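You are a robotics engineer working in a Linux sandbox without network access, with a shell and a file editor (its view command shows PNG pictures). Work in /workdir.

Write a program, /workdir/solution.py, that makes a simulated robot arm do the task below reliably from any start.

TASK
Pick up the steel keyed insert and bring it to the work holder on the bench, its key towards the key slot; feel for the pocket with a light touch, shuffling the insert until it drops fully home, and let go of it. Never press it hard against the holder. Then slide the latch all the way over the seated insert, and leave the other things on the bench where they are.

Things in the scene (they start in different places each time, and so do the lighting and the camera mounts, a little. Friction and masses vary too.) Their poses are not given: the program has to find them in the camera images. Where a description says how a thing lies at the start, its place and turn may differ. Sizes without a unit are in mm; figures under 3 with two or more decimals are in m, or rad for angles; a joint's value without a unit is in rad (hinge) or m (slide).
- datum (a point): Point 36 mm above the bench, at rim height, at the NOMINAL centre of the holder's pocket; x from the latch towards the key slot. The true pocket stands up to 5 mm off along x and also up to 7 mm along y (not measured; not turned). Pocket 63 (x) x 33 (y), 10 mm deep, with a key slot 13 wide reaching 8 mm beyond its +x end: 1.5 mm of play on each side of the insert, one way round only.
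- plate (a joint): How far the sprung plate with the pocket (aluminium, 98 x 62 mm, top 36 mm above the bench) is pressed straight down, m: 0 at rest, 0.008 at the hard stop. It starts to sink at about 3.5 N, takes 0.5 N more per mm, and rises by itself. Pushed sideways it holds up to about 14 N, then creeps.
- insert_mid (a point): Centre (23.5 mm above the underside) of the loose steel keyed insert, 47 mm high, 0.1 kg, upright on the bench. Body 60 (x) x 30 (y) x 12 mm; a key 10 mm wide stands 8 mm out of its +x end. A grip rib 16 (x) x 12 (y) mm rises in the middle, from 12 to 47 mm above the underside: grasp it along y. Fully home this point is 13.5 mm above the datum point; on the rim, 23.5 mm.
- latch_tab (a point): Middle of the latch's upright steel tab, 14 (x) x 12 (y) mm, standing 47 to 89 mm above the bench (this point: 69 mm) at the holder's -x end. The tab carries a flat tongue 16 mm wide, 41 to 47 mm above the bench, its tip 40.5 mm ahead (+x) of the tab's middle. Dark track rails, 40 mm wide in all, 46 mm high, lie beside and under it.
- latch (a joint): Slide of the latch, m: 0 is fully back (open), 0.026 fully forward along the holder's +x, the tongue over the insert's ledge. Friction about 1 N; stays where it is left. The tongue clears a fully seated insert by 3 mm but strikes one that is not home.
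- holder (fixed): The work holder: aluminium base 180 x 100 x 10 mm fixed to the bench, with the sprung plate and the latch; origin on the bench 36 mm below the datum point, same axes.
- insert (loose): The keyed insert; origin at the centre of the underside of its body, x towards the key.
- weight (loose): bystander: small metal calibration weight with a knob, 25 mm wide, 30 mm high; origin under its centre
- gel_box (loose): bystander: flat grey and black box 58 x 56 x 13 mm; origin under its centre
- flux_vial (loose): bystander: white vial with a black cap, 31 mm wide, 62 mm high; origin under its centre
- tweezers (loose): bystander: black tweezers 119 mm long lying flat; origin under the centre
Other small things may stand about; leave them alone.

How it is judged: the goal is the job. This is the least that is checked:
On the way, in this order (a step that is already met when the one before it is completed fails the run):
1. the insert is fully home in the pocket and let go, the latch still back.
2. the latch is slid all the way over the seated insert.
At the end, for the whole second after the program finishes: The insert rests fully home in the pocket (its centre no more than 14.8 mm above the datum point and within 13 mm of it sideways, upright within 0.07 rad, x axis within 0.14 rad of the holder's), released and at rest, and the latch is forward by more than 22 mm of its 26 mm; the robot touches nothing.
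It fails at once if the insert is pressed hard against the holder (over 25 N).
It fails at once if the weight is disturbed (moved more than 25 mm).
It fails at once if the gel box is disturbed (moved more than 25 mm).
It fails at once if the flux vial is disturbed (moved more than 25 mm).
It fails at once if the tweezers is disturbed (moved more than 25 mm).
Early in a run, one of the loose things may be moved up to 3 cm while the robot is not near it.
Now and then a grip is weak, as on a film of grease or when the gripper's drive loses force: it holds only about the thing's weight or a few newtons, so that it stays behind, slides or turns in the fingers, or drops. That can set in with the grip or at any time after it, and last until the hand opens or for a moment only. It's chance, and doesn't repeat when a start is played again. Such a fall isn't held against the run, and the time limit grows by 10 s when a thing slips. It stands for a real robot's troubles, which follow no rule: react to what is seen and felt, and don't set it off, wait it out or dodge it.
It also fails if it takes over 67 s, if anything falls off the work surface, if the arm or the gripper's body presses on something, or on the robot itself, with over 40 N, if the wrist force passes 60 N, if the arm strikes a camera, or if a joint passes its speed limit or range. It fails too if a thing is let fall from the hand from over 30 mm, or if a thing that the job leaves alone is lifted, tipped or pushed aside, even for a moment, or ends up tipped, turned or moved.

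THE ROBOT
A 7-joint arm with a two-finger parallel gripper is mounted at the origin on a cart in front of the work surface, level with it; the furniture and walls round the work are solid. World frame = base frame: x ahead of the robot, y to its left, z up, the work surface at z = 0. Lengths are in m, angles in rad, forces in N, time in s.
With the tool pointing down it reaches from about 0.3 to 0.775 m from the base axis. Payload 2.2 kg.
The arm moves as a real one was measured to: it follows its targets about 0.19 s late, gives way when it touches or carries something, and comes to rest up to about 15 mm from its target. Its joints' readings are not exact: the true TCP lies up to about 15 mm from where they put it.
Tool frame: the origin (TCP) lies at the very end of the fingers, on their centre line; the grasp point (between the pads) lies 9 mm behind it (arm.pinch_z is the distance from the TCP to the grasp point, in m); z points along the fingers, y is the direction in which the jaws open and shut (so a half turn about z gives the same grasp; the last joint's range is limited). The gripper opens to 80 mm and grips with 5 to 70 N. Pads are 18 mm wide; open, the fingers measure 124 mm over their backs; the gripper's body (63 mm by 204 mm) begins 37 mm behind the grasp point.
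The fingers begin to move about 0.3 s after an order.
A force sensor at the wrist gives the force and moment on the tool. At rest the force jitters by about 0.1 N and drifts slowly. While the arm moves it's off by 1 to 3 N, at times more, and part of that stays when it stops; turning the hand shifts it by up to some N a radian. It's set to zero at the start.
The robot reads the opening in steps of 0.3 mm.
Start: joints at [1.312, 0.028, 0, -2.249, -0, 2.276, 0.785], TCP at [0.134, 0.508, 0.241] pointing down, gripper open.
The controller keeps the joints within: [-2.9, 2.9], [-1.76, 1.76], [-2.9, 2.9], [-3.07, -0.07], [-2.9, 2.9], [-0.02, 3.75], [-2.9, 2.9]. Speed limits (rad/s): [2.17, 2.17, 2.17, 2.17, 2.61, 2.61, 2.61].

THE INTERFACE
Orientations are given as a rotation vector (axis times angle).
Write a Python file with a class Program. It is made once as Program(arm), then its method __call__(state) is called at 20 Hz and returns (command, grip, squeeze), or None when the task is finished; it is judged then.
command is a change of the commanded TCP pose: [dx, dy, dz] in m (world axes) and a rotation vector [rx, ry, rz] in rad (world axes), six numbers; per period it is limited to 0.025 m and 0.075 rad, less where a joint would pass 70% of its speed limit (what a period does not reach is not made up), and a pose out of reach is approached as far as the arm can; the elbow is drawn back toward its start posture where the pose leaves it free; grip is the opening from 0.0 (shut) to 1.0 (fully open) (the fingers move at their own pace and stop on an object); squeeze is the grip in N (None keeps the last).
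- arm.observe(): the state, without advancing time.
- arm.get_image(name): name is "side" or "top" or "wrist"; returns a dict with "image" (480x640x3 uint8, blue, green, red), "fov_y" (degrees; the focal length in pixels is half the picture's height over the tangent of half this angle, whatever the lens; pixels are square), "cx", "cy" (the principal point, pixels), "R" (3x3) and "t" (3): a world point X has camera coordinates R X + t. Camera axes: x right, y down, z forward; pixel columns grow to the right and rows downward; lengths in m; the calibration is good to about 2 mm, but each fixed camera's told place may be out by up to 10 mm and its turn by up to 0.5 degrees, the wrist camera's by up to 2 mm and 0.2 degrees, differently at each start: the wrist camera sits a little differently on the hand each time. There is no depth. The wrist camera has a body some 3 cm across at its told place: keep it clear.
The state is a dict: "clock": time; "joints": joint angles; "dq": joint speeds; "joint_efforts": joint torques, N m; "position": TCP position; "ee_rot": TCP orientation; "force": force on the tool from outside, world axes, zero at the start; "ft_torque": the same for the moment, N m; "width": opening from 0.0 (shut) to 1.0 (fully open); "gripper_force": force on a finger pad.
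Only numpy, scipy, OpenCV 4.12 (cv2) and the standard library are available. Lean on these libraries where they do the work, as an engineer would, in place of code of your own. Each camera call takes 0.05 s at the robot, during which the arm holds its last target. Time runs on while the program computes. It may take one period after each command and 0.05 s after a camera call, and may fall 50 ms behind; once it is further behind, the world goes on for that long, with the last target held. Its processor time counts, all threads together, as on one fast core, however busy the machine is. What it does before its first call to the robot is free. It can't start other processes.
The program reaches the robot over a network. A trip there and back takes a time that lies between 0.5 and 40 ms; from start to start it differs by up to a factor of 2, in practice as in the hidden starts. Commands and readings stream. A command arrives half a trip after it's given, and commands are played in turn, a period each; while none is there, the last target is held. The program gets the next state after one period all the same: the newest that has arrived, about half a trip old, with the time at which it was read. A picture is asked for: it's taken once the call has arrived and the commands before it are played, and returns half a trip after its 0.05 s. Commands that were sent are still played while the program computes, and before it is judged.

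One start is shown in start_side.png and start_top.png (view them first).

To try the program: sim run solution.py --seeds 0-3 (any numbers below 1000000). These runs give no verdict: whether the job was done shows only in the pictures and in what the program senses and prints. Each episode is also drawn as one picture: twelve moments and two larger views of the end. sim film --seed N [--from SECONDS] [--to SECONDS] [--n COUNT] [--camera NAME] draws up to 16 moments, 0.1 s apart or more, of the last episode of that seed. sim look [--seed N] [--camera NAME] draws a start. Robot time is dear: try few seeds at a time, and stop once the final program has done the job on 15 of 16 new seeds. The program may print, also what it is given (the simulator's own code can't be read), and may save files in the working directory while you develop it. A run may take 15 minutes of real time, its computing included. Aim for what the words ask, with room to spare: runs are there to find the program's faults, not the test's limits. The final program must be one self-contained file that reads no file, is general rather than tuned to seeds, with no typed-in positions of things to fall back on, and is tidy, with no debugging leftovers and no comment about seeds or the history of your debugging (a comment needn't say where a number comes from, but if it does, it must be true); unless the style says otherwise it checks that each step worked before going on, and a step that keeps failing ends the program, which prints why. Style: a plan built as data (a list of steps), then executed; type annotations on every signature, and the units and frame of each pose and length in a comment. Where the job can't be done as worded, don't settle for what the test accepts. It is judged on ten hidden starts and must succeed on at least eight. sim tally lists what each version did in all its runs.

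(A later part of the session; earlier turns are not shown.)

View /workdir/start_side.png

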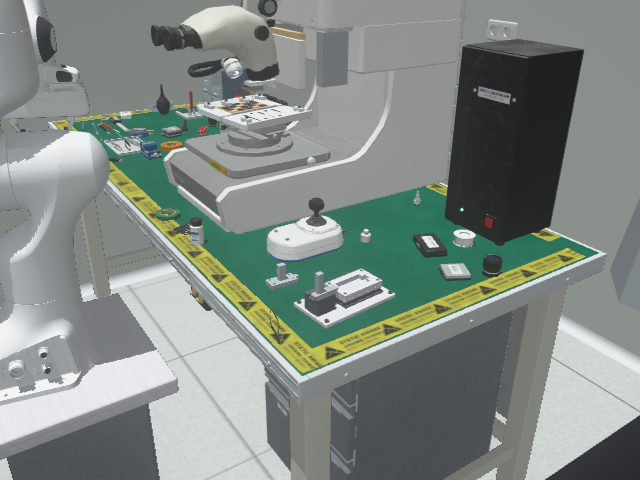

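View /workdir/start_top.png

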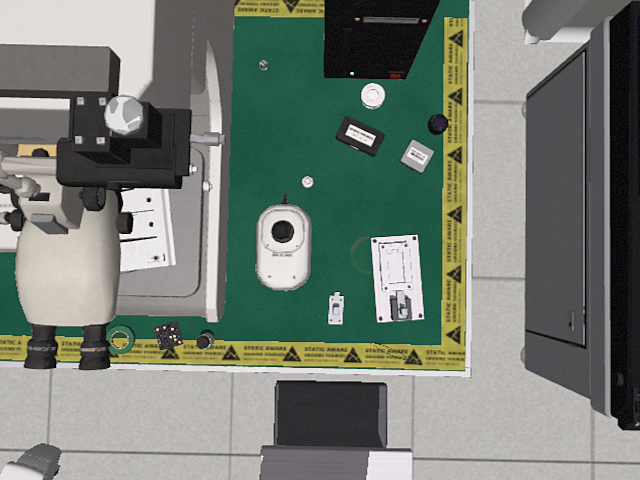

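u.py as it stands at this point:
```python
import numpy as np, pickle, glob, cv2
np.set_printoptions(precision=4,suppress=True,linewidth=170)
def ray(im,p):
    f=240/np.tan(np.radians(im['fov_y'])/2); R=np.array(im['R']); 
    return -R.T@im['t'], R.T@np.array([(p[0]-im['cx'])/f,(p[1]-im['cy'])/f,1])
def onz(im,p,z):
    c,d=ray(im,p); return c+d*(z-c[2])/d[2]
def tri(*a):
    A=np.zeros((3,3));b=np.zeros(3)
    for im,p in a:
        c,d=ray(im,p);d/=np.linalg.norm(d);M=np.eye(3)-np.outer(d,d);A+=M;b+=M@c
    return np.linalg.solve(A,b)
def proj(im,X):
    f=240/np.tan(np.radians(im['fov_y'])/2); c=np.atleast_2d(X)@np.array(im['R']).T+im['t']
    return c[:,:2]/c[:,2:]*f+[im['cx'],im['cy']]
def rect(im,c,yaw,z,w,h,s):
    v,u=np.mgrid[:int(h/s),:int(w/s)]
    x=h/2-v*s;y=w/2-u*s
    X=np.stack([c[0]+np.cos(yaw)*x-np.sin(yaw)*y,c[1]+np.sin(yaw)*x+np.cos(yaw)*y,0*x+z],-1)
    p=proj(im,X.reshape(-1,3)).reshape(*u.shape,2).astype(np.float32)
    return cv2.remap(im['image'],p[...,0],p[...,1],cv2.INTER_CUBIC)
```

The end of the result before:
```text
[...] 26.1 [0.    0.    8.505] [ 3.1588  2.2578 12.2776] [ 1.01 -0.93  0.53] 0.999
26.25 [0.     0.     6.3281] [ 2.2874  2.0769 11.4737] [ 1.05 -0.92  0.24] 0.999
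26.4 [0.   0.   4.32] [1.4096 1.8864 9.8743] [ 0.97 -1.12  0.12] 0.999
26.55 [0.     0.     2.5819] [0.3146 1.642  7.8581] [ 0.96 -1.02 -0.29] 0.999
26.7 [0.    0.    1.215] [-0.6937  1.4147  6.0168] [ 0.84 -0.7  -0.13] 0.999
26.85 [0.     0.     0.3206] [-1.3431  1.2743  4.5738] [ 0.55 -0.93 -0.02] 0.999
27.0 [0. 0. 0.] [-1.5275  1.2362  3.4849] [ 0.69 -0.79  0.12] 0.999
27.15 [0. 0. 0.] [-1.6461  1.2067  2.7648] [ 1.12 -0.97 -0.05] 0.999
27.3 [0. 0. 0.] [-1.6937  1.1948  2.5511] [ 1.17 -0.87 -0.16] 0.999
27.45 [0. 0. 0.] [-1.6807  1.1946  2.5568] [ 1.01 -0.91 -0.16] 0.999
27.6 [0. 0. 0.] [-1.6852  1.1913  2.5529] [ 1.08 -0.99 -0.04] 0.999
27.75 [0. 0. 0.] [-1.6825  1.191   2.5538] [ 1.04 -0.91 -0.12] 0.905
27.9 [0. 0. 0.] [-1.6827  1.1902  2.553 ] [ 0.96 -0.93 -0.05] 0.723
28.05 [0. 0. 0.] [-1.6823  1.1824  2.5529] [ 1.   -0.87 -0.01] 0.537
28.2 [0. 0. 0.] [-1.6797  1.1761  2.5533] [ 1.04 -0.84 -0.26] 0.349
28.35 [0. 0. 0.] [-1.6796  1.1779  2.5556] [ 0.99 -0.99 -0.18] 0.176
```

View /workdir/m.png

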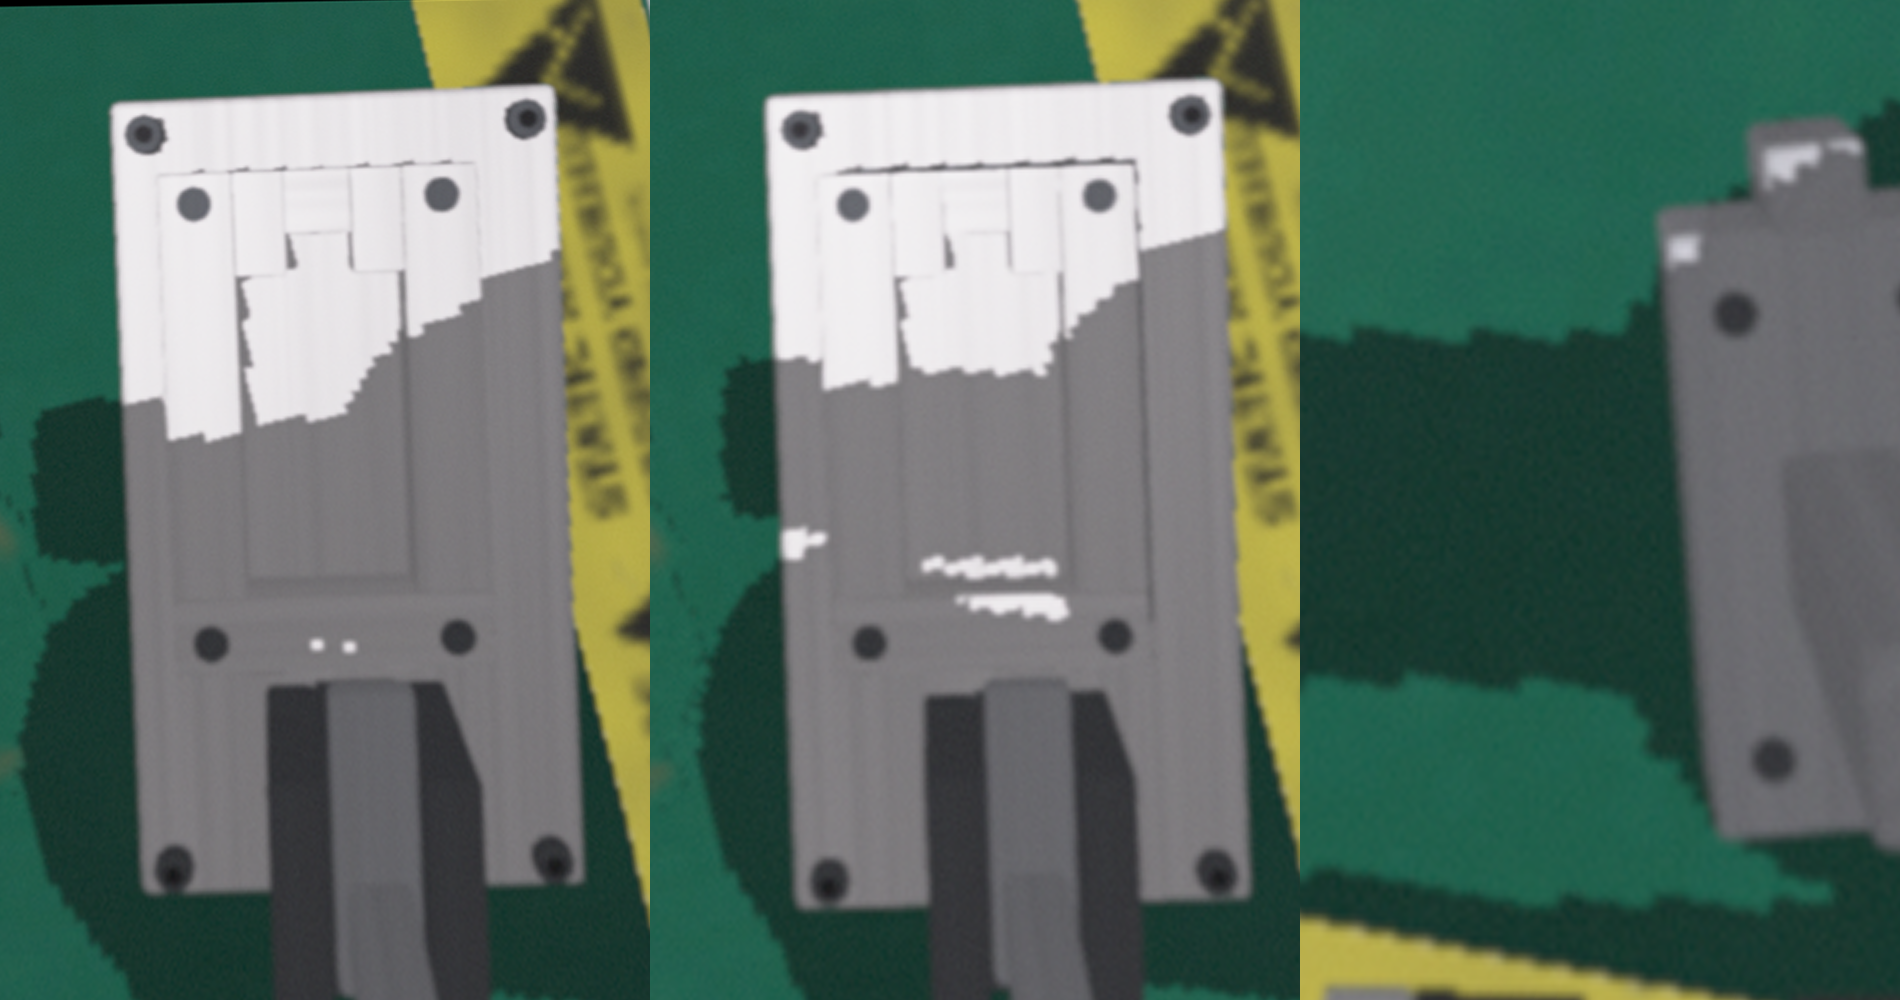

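```bash
cd /workdir; cat >> u.py <<'E'
from scipy.spatial.transform import Rotation as Rot
DH=[(0,.333,0),(0,0,-np.pi/2),(0,.316,np.pi/2),(.0825,0,np.pi/2),(-.0825,.384,-np.pi/2),(0,0,np.pi/2),(.088,0,np.pi/2)]
def fk(q,L=.107+.1122):
    T=np.eye(4);Z=[];O=[]
    for (a,d,al),t in zip(DH,q):
        ca,sa,c,s=np.cos(al),np.sin(al),np.cos(t),np.sin(t)
        T=T@np.array([[c,-s,0,a],[s*ca,c*ca,-sa,-d*sa],[s*sa,c*sa,ca,d*ca],[0,0,0,1]]);Z.append(T[:3,2]);O.append(T[:3,3])
    p=T[:3,3]+L*T[:3,2];Z=np.array(Z)
    return p,T[:3,:3]@Rot.from_euler('z',-np.pi/4).as_matrix(),np.vstack([np.cross(Z,p-np.array(O)).T,Z.T])
def plot(series,fn,W=1800,H=220):
    out=[]
    for name,t,ys in series:
        im=np.full((H,W,3),255,np.uint8);ys=np.atleast_2d(np.array(ys));lo,hi=np.nanmin(ys),np.nanmax(ys);hi+=1e-9
        X=lambda t_:(t_-t[0])/(t[-1]-t[0])*(W-1);Y=lambda y:H-8-(y-lo)/(hi-lo)*(H-16)
        for s in range(int(t[0])+1,int(t[-1])+1): cv2.line(im,(int(X(s)),0),(int(X(s)),H),(225,)*3);cv2.putText(im,str(s),(int(X(s)),H-3),0,.35,(0,0,0))
        cv2.line(im,(0,int(Y(0))),(W,int(Y(0))),(150,)*3)
        for y,c in zip(ys,[(0,0,220),(0,150,0),(220,0,0),(0,0,0),(200,0,200),(0,160,200)]): cv2.polylines(im,[np.c_[X(t),Y(y)].round().astype(np.int32)],False,c,1,cv2.LINE_AA)
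        cv2.putText(im,f'{name} [{lo:.3g},{hi:.3g}]',(5,14),0,.5,(0,0,0));im[-1]=0;out.append(im)
    cv2.imwrite(fn,np.vstack(out))
E
python3 -c "
from u import *
l,ims=pickle.load(open('d/p1.pkl','rb'))
for k in (0,100,300):
  st=l[k][0];p,R,J=fk(st['joints']);print(p-st['position'],(Rot.from_matrix(R)*Rot.from_rotvec(st['ee_rot']).inv()).as_rotvec(),st['joints'])
D=[];V=[];t=[]
for st,p,r in l:
  J=fk(st['joints'])[2];e=np.r_[p-st['position'],(Rot.from_rotvec(r)*Rot.from_rotvec(st['ee_rot']).inv()).as_rotvec()]
  D.append(np.linalg.pinv(J)@e);V.append(st['dq']);t.append(st['clock'])
D,V,t=map(np.array,(D,V,t))
Q=np.array([s[0]['joints'] for s in l]);V=np.gradient(Q,t,axis=0)
for j in range(7):
  m=abs(V[:,j])>.006;A=np.c_[np.sign(V[m,j]),V[m,j],np.ones(m.sum())];x=np.linalg.lstsq(A,D[m,j],rcond=None)[0];print(j,x,np.std(A@x-D[m,j]))
plot([(f'j{j+1}',t,[np.clip(D[:,j]-.21*V[:,j],-.03,.03),np.clip(V[:,j]*.3,-.02,.02)]) for j in range(7)],'m.png',H=150)
"
```

View /workdir/m.png

```text
[ 0. -0.  0.] [-0. -0.  0.] [ 1.3119  0.0266 -0.0013 -2.2481 -0.      2.2765  0.7854]
[-0. -0.  0.] [-0.  0.  0.] [ 0.2004 -0.1557 -0.2555 -2.5169 -0.067   2.367   0.8612]
[ 0. -0.  0.] [ 0. -0.  0.] [ 0.1414  0.1763  0.0411 -2.591  -0.0073  2.763   0.7674]
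0 [-0.0023  0.1906  0.007 ] 0.007744470632873863
1 [ 0.0177  0.2742 -0.0099] 0.0121808250394256
2 [-0.0062  0.2457 -0.0076] 0.009600751976940663
3 [ 0.0126  0.2918 -0.0077] 0.012585357412921943
4 [ 0.0081  0.3309 -0.0006] 0.008020929252389399
5 [0.0253 0.197  0.0008] 0.009400711860635801
6 [0.0205 0.2545 0.0048] 0.006885027016946381
```

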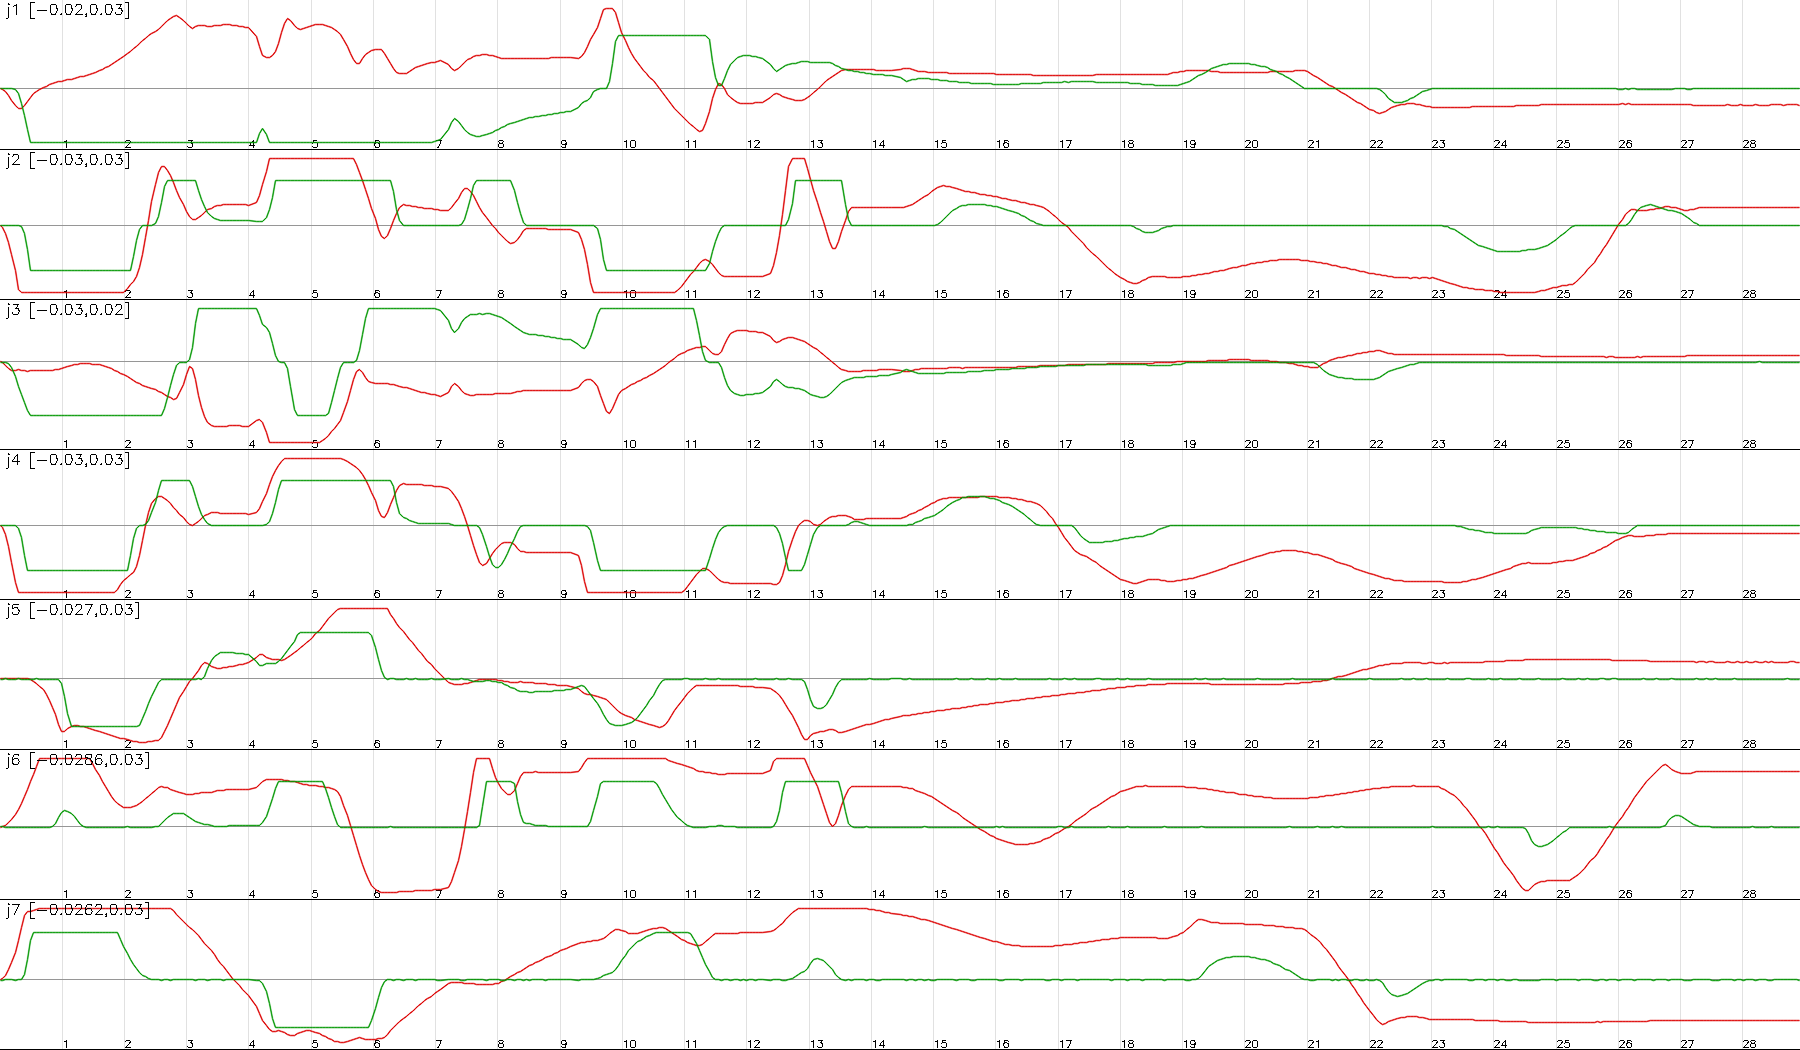

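```bash
cd /workdir; (for s in $(seq 8 47); do sim look --seed $s --camera top; done) | tail -1; cat > t1.py <<'E'
from u import *
def ring(img,r):
    L=cv2.GaussianBlur(np.log(cv2.cvtColor(img,cv2.COLOR_BGR2GRAY).astype(np.float32)+8),(0,0),.8)
    gx,gy=cv2.Sobel(L,-1,1,0)/8,cv2.Sobel(L,-1,0,1)/8
    n=np.sqrt(gx*gx+gy*gy+.05**2)
    k=int(r+4);y,x=np.mgrid[-k:k+1,-k:k+1];d=np.hypot(x,y)+1e-9;w=np.exp(-.5*((d-r)/1.)**2);w/=w.sum()
    return cv2.filter2D(gx/n,-1,w*x/d)+cv2.filter2D(gy/n,-1,w*y/d)
l,ims=pickle.load(open('d/p1.pkl','rb'))
a=[];b=[]
for k,c,yaw,z,r,w in[(1,(.58,-.178),-.24,.036,3.2,.13),(2,(.58,-.178),-.24,.036,3.2,.13),(0,(.43,.084),.2,.012,2,.06),(3,(.43,.084),.2,.012,2,.06),(4,(.43,.084),.2,.012,2,.06)]:
    s=.0004;im=rect(ims[k],c,yaw,z,w,.2,s);R=ring(im,r/.4)
    pk=np.argwhere((R==cv2.dilate(R,np.ones((9,9))))&(R>.35));print(k,[(tuple(map(int,p)),round(float(R[tuple(p)]),2)) for p in pk])
    a.append(im);b.append(cv2.cvtColor((np.clip(R,0,1)*255).astype(np.uint8),cv2.COLOR_GRAY2BGR))
cv2.imwrite('m.png',np.vstack([np.hstack(a),np.hstack(b)]))
c=[cv2.imread(f'pics/look_{i}.png')[150:380,230:490] for i in range(11,51)]
cv2.imwrite('m2.png',np.vstack([np.hstack(c[i:i+8]) for i in range(0,40,8)]))
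E
python3 t1.py
```

View /workdir/m.png

View /workdir/m2.png

```text
picture: /workdir/pics/look_50.png
1 [((3, 290), 0.55), ((14, 306), 0.57), ((20, 279), 0.68), ((30, 301), 0.55), ((31, 271), 0.69), ((35, 215), 0.5), ((53, 293), 0.66), ((57, 314), 0.66), ((58, 268), 0.91), ((65, 77), 0.9), ((78, 298), 0.44), ((88, 301), 0.53), ((98, 225), 0.94), ((99, 304), 0.47), ((102, 101), 0.94), ((108, 305), 0.65), ((124, 311), 0.44), ((131, 251), 0.4), ((136, 313), 0.42), ((146, 316), 0.47), ((148, 240), 0.44), ((152, 293), 0.48), ((185, 297), 0.48), ((186, 46), 0.37), ((186, 78), 0.41), ((187, 57), 0.46), ((195, 299), 0.42), ((220, 305), 0.63), ((239, 58), 0.35), ((239, 304), 0.42), ((251, 57), 0.51), ((254, 314), 0.6), ((293, 145), 0.39), ((293, 174), 0.43), ((293, 192), 0.39), ((294, 59), 0.54), ((318, 233), 0.93), ((319, 324), 0.36), ((321, 110), 0.93), ((341, 300), 0.36), ((353, 220), 0.59), ((354, 160), 0.49), ((355, 145), 0.49), ((361, 302), 0.56), ((367, 303), 0.57), ((373, 304), 0.55), ((380, 305), 0.59), ((392, 306), 0.53), ((403, 308), 0.46), ((412, 310), 0.36), ((435, 283), 0.87), ((439, 90), 0.88), ((461, 67), 0.37), ((486, 255), 0.38)]
2 [((5, 282), 0.62), ((20, 296), 0.56), ((25, 269), 0.68), ((33, 292), 0.55), ((35, 262), 0.69), ((38, 208), 0.49), ((58, 286), 0.65), ((59, 305), 0.65), ((60, 261), 0.87), ((68, 75), 0.85), ((81, 288), 0.49), ((90, 292), 0.55), ((97, 221), 0.95), ((101, 295), 0.5), ((102, 97), 0.95), ((110, 296), 0.64), ((125, 301), 0.44), ((133, 278), 0.36), ((136, 304), 0.45), ((144, 248), 0.38), ((146, 307), 0.54), ((153, 283), 0.43), ((172, 313), 0.46), ((183, 315), 0.59), ((184, 289), 0.51), ((194, 290), 0.48), ((206, 76), 0.46), ((208, 54), 0.43), ((212, 25), 0.38), ((218, 297), 0.62), ((236, 295), 0.37), ((251, 305), 0.63), ((273, 26), 0.38), ((274, 55), 0.43), ((294, 58), 0.49), ((313, 318), 0.61), ((318, 30), 0.37), ((319, 229), 0.94), ((322, 105), 0.94), ((348, 156), 0.46), ((348, 215), 0.62), ((350, 139), 0.44), ((362, 295), 0.54),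 ((371, 16), 0.35), ((374, 296), 0.57), ((385, 298), 0.54), ((399, 300), 0.42), ((428, 275), 0.81), ((433, 87), 0.85), ((450, 251), 0.36)]
0 [((15, 104), 0.41), ((27, 103), 0.49), ((164, 115), 0.66), ((175, 81), 0.53), ((183, 142), 0.6), ((197, 123), 0.88), ((200, 78), 0.88), ((201, 58), 0.36), ((203, 142), 0.5), ((219, 146), 0.63), ((237, 146), 0.5), ((239, 114), 0.55), ((240, 93), 0.68), ((243, 130), 0.49), ((258, 117), 0.4), ((260, 134), 0.39), ((271, 118), 0.53), ((273, 131), 0.49), ((282, 78), 0.46), ((287, 119), 0.37), ((308, 68), 0.57), ((308, 132), 0.84), ((311, 87), 0.85), ((322, 68), 0.57), ((331, 67), 0.47), ((334, 113), 0.37), ((354, 67), 0.4), ((368, 111), 0.37), ((373, 137), 0.35), ((403, 34), 0.53), ((409, 27), 0.48), ((411, 106), 0.43), ((415, 125), 0.64), ((421, 107), 0.63), ((423, 143), 0.71), ((427, 12), 0.65), ((433, 46), 0.66), ((444, 26), 0.48), ((446, 94), 0.54), ((449, 113), 0.7), ((451, 55), 0.76), ((454, 0), 0.47), ((455, 12), 0.49), ((455, 129), 0.41), ((457, 146), 0.41), ((461, 41), 0.58), ((467, 62), 0.74), ((471, 91), 0.45), ((473, 107), 0.37), ((478, 126), 0.36), ((488, 0), 0.54), ((490, 12), 0.56), ((491, 18), 0.55), ((492, 24), 0.55), ((496, 36), 0.49)]
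3 [((26, 105), 0.38), ((41, 113), 0.47), ((176, 117), 0.49), ((188, 141), 0.37), ((201, 133), 0.41), ((203, 115), 0.73), ((205, 92), 0.46), ((206, 41), 0.38), ((206, 66), 0.36), ((284, 101), 0.53), ((287, 87), 0.37), ((288, 18), 0.41), ((288, 68), 0.39), ((314, 124), 0.88), ((316, 141), 0.35), ((329, 38), 0.38), ((341, 122), 0.45), ((350, 7), 0.54), ((359, 44), 0.37), ((366, 71), 0.37), ((368, 91), 0.38), ((369, 98), 0.43), ((372, 111), 0.38), ((373, 119), 0.37), ((376, 130), 0.37), ((396, 26), 0.5), ((404, 18), 0.47), ((404, 96), 0.44), ((409, 116), 0.67), ((415, 98), 0.67), ((416, 135), 0.77), ((421, 4), 0.58), ((425, 37), 0.63), ((439, 16), 0.49), ((440, 86), 0.56), ((443, 104), 0.71), ((445, 47), 0.77), ((449, 0), 0.5), ((449, 121), 0.43), ((451, 139), 0.52), ((454, 31), 0.58), ((460, 54), 0.76), ((465, 82), 0.47), ((467, 98), 0.4), ((471, 117), 0.37), ((484, 6), 0.62), ((486, 17), 0.61), ((488, 27), 0.56), ((490, 38), 0.6), ((492, 47), 0.54), ((496, 58), 0.57), ((496, 68), 0.44)]
4 [((17, 101), 0.47), ((19, 114), 0.44), ((27, 110), 0.41), ((35, 110), 0.55), ((166, 147), 0.59), ((171, 111), 0.4), ((177, 112), 0.41), ((204, 109), 0.92), ((218, 8), 0.37), ((218, 32), 0.36), ((218, 56), 0.36), ((219, 79), 0.37), ((220, 89), 0.44), ((296, 95), 0.39), ((300, 10), 0.39), ((300, 59), 0.36), ((310, 97), 0.59), ((315, 118), 0.92), ((336, 122), 0.47), ((337, 137), 0.41), ((339, 129), 0.52), ((350, 0), 0.55), ((351, 6), 0.58), ((351, 20), 0.5), ((353, 32), 0.43), ((356, 46), 0.45), ((356, 84), 0.38), ((359, 62), 0.43), ((361, 69), 0.43), ((367, 90), 0.38), ((370, 106), 0.35), ((392, 20), 0.54), ((401, 90), 0.47), ((402, 12), 0.46), ((405, 110), 0.69), ((406, 28), 0.38), ((412, 92), 0.68), ((412, 128), 0.79), ((412, 146), 0.48), ((415, 107), 0.39), ((418, 3), 0.41), ((424, 32), 0.66), ((433, 12), 0.48), ((436, 79), 0.58), ((439, 97), 0.72), ((441, 41), 0.76), ((445, 114), 0.46), ((447, 132), 0.54), ((448, 149), 0.4), ((450, 25), 0.58), ((456, 48), 0.78), ((460, 76), 0.49), ((462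, 92), 0.41), ((466, 110), 0.39), ((480, 2), 0.59), ((483, 21), 0.56), ((485, 32), 0.54), ((487, 40), 0.53), ((488, 45), 0.53), ((489, 52), 0.53), ((492, 66), 0.57), ((496, 75), 0.51), ((496, 84), 0.53)]
```

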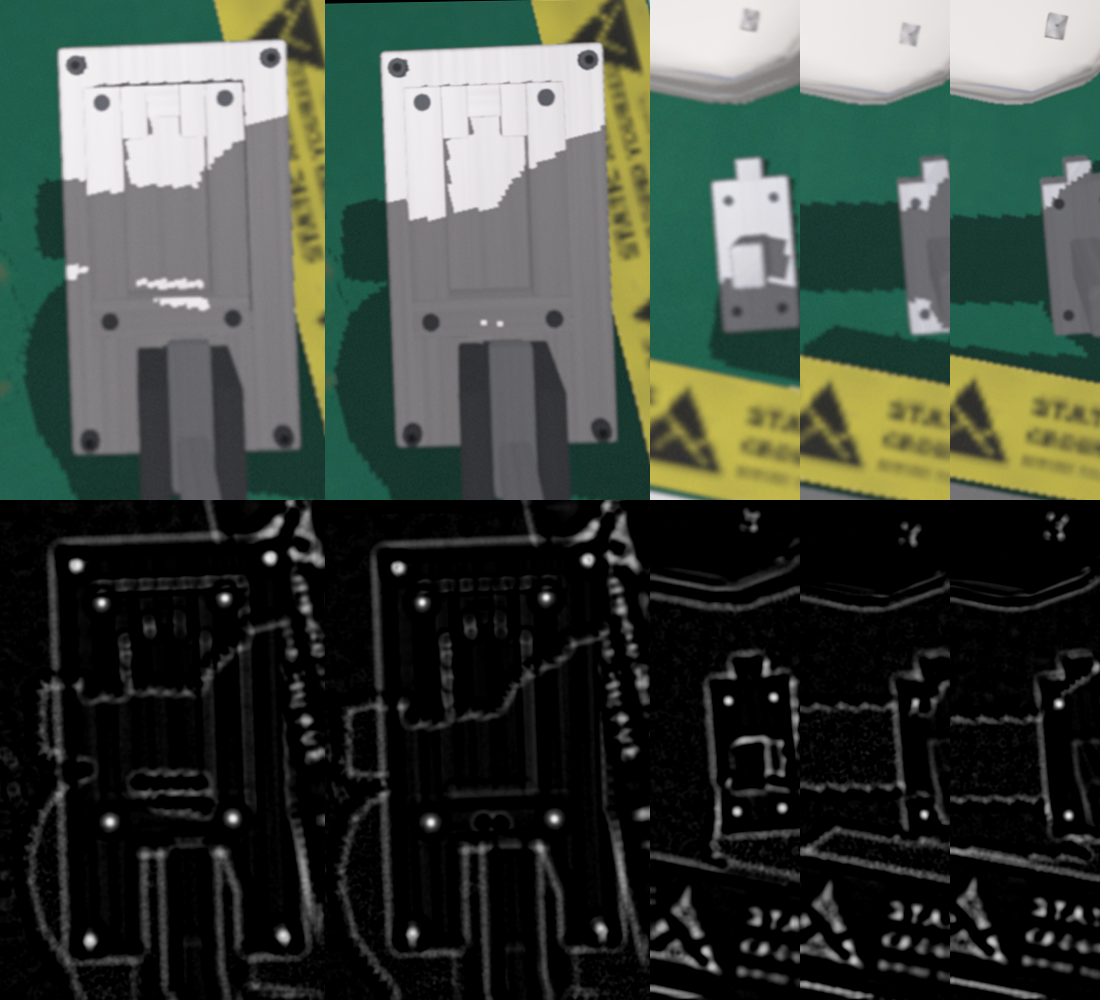

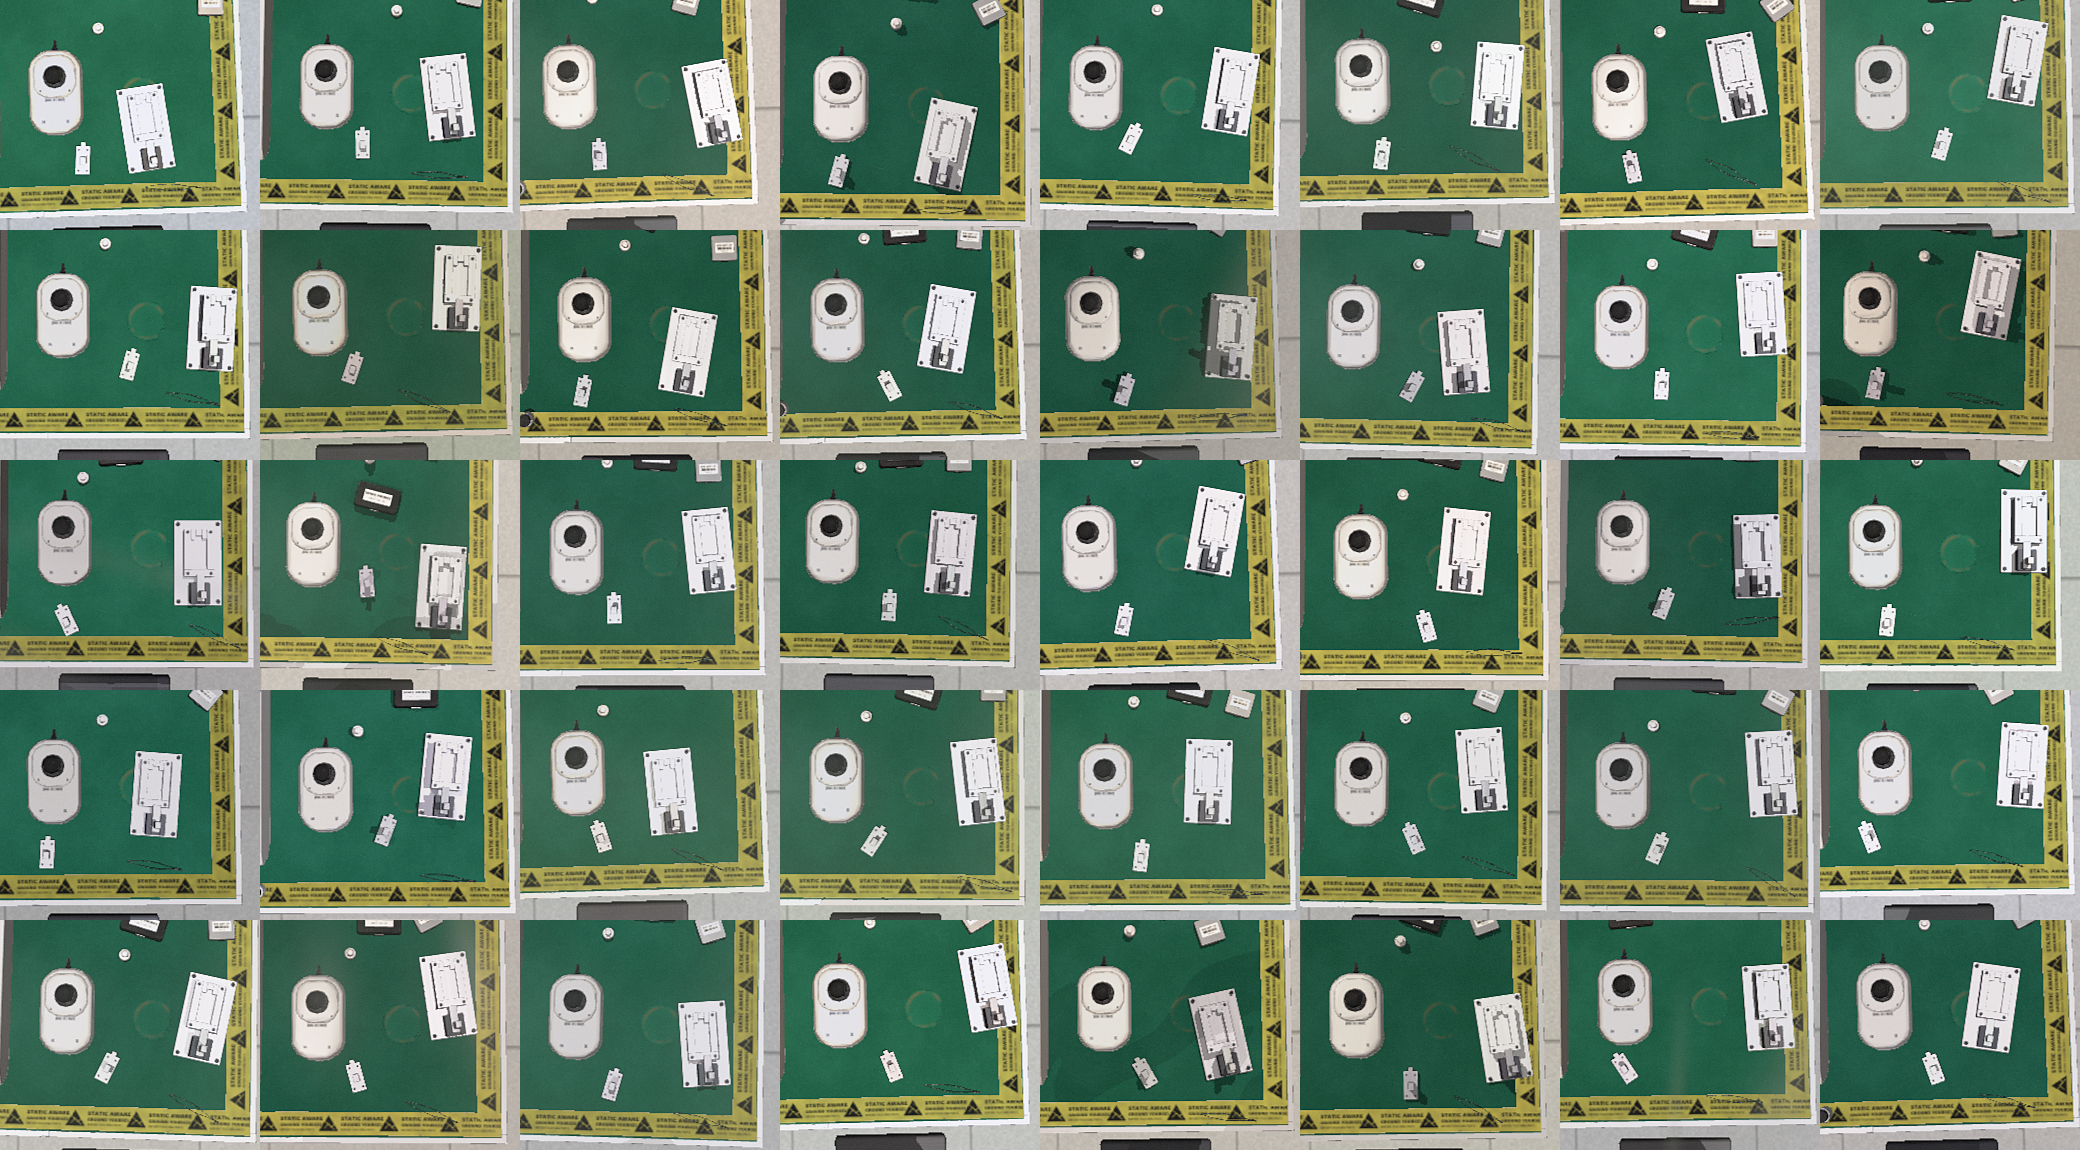

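```bash
cd /workdir; cat > t2.py <<'E'
from u import *
from scipy.optimize import least_squares
exec(open('t1.py').read().split('l,ims')[0])
l,ims=pickle.load(open('d/p1.pkl','rb'))
def pix(k,c,yaw,z,r,w,pts):
    s=.0004;R=ring(rect(ims[k],c,yaw,z,w,.2,s),r/.4);o=[]
    for v,u in pts:
        f=lambda a,b,c:.5*(a-c)/(a-2*b+c)
        vv=v+f(*R[v-1:v+2,u]);uu=u+f(*R[v,u-1:u+2]);x=.1-vv*s;y=w/2-uu*s
        o.append(proj(ims[k],[c[0]+np.cos(yaw)*x-np.sin(yaw)*y,c[1]+np.sin(yaw)*x+np.cos(yaw)*y,z])[0])
    return np.array(o)
P={1:pix(1,(.58,-.178),-.24,.036,3.2,.13,[(102,101),(98,225),(321,110),(318,233),(65,77),(58,268),(439,90),(435,283)]),
2:pix(2,(.58,-.178),-.24,.036,3.2,.13,[(102,97),(97,221),(322,105),(319,229),(68,75),(60,261),(433,87),(428,275)])}
def model(g):
    w,bx,by,bz,cx,cy=g
    return np.array([[46,w,0],[46,-w,0],[-40,w,0],[-40,-w,0]]+[[cx+a*bx,cy+b*by,bz] for a in(1,-1) for b in (1,-1)])*1e-3
def res(x):
    return np.concatenate([(proj(ims[k],Rot.from_rotvec(x[6*k+3:6*k+6]).apply(model(x[:6]))+x[6*k:6*k+3])-P[k]).ravel() for k in(1,2)])
r=least_squares(res,[25,82,42,-23,-20,0]+[.59,-.18,.036,0,0,-.2]*2,x_scale='jac');x=r.x;print(x,r.fun)
out=[]
k=2;R=Rot.from_rotvec(x[15:18]);p=x[12:15]
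im=dict(ims[k]);im['t']=im['t']+im['R']@p;im['R']=im['R']@R.as_matrix()
def box(o,x0,x1,y0,y1,c,s=.15):
    cv2.rectangle(o,(round((60-y1)/s),round((70-x1)/s)),(round((60-y0)/s),round((70-x0)/s)),c)
for z,bs in[(0,[(-46,52,-31,31),(-31.5,31.5,-16.5,16.5),(31.5,39.5,-6.5,6.5)]),(-.026,[(x[4]-90,x[4]+90,x[5]-50,x[5]+50)]),(.011,[]),(.053,[])]:
    o=rect(im,(-.025,0),0,z,.12,.19,.00015)
    o=cv2.convertScaleAbs(o,alpha=1.6,beta=-40) if z>0 else o
    for b in bs: box(o,*b,(0,0,255))
    if z>0:
        for t in range(-120,70,10): cv2.line(o,(100,round((70-t)/.15)),(250,round((70-t)/.15)),(0,0,255));cv2.putText(o,str(t),(110,round((70-t)/.15)),0,.5,(0,0,255))
    out.append(o if z<=0 else o[:,100:600])
cv2.imwrite('m.png',np.hstack(out))
E
python3 t2.py
```

View /workdir/m.png

```text
[ 24.1177  82.8031  42.3449 -28.2359 -20.2916  -6.246    0.5934  -0.1828   0.0406  -0.0181   0.0096  -0.2043   0.5938  -0.1812   0.0404  -0.0182   0.011   -0.2024] [ 0.1098 -0.1048 -0.0396  0.0964 -0.1803  0.0121  0.0579 -0.0256 -0.1077 -0.0824  0.0117  0.0843  0.2114  0.0234 -0.0423  0.0002  0.2491 -0.114  -0.1528  0.0964 -0.2544
  0.0242  0.1751  0.0136 -0.2555 -0.2251 -0.011   0.2354  0.2586 -0.1161  0.0473  0.0744]
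```

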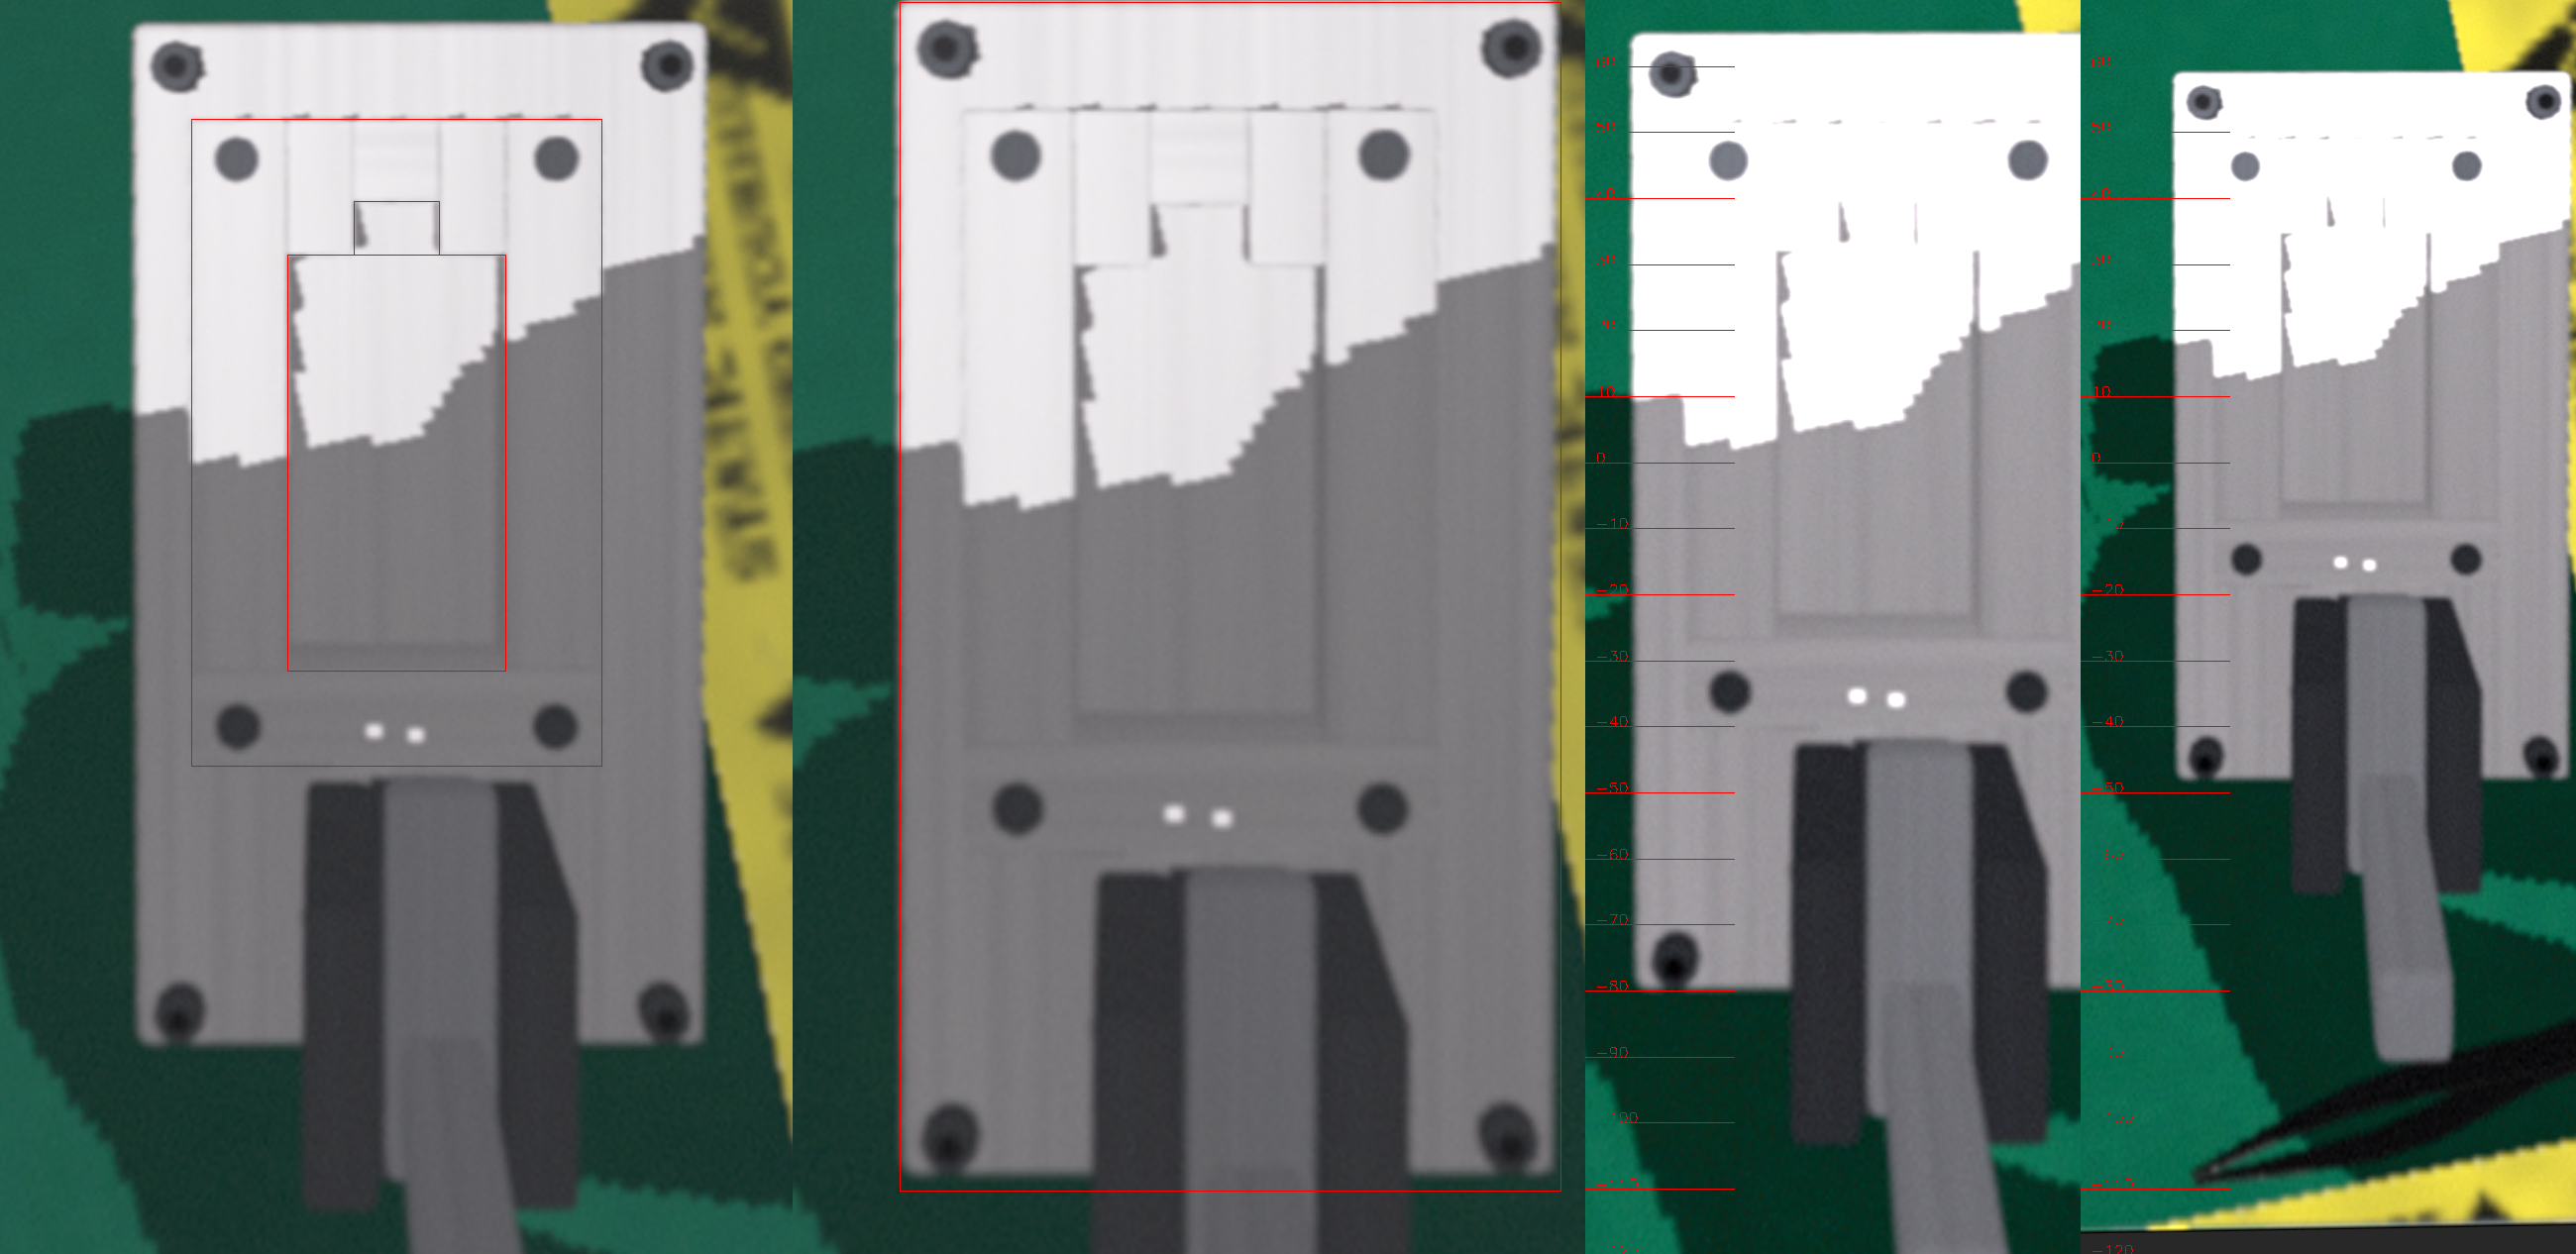

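```bash
cd /workdir; cat >> t2.py <<'E'
from scipy.ndimage import map_coordinates as mc
def edge(img,a,b,ch,n=40,w=6):
    a,b=np.array(a,float),np.array(b,float);d=(b-a)/np.linalg.norm(b-a);nn=np.array([-d[1],d[0]]);o=[];off=[]
    for u in np.linspace(0,1,n):
        s=np.arange(-w,w,.1);p=a+(b-a)*u+s[:,None]*nn;v=mc(img[...,ch].astype(float),p.T[::-1],order=1);g=abs(np.gradient(v));k=g.argmax();m=abs(s-s[k])<2;c=(g*s)[m].sum()/g[m].sum();o.append(a+(b-a)*u+c*nn);off.append(c)
    return np.array(o),np.array(off)
for k,a,b in[(3,(5,238),(630,358)),(2,(265,60),(284,350)),(1,(487,5),(525,330)),(0,(200,213),(480,211))]:
    o,off=edge(ims[k]['image'],a,b,2);print(k,off.round(1))
E
python3 t2.py
```

```text
[ 24.1177  82.8031  42.3449 -28.2359 -20.2916  -6.246    0.5934  -0.1828   0.0406  -0.0181   0.0096  -0.2043   0.5938  -0.1812   0.0404  -0.0182   0.011   -0.2024] [ 0.1098 -0.1048 -0.0396  0.0964 -0.1803  0.0121  0.0579 -0.0256 -0.1077 -0.0824  0.0117  0.0843  0.2114  0.0234 -0.0423  0.0002  0.2491 -0.114  -0.1528  0.0964 -0.2544
  0.0242  0.1751  0.0136 -0.2555 -0.2251 -0.011   0.2354  0.2586 -0.1161  0.0473  0.0744]
3 [-1.3 -1.5 -1.6 -2.  -2.  -2.  -5.1 -4.4 -2.2 -2.3 -2.4 -2.9 -3.1 -3.3 -3.3 -3.2 -3.6 -3.7 -3.6 -3.7 -3.8 -3.7 -3.9 -4.1 -4.3 -4.4 -4.4 -4.6 -4.8 -5.  -5.1 -5.1 -5.1
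 -5.1 -5.  -5.  -5.1 -4.9 -4.9 -4.9]
2 [1.7 1.9 2.  1.9 1.9 1.9 1.8 1.8 1.6 1.8 1.7 2.  1.6 1.7 1.6 1.7 1.5 1.9 1.9 1.7 1.6 1.6 1.3 1.6 1.4 1.4 1.2 1.5 1.3 1.3 1.4 1.5 1.1 1.5 1.2 1.1 1.  1.  1.  1. ]
1 [ 0.5  0.1  0.5  1.4  0.7  1.3  1.9  2.3  1.8  3.1  3.2  2.9  3.7  4.3  3.6  3.3  3.9  4.5  4.7  4.6  5.   5.2  5.1  5.2  5.4  5.3  5.3 -5.7  5.2  5.5 -4.6 -0.1 -4.8
 -2.4 -2.6  2.5 -4.5  1.4 -4.   0.1]
0 [-0.3 -0.2  0.  -0.1  0.1  0.   0.2  0.   0.1  0.2  0.2  0.5  0.5  0.4  0.5  0.5  0.5  0.8  0.1 -0.3 -0.1 -0.1 -0.2 -0.1  0.1 -0.   0.1  0.1  0.3  0.1  0.2  0.4  0.3
  0.4  0.4  0.5  0.5  0.5  0.6  0.9]
```

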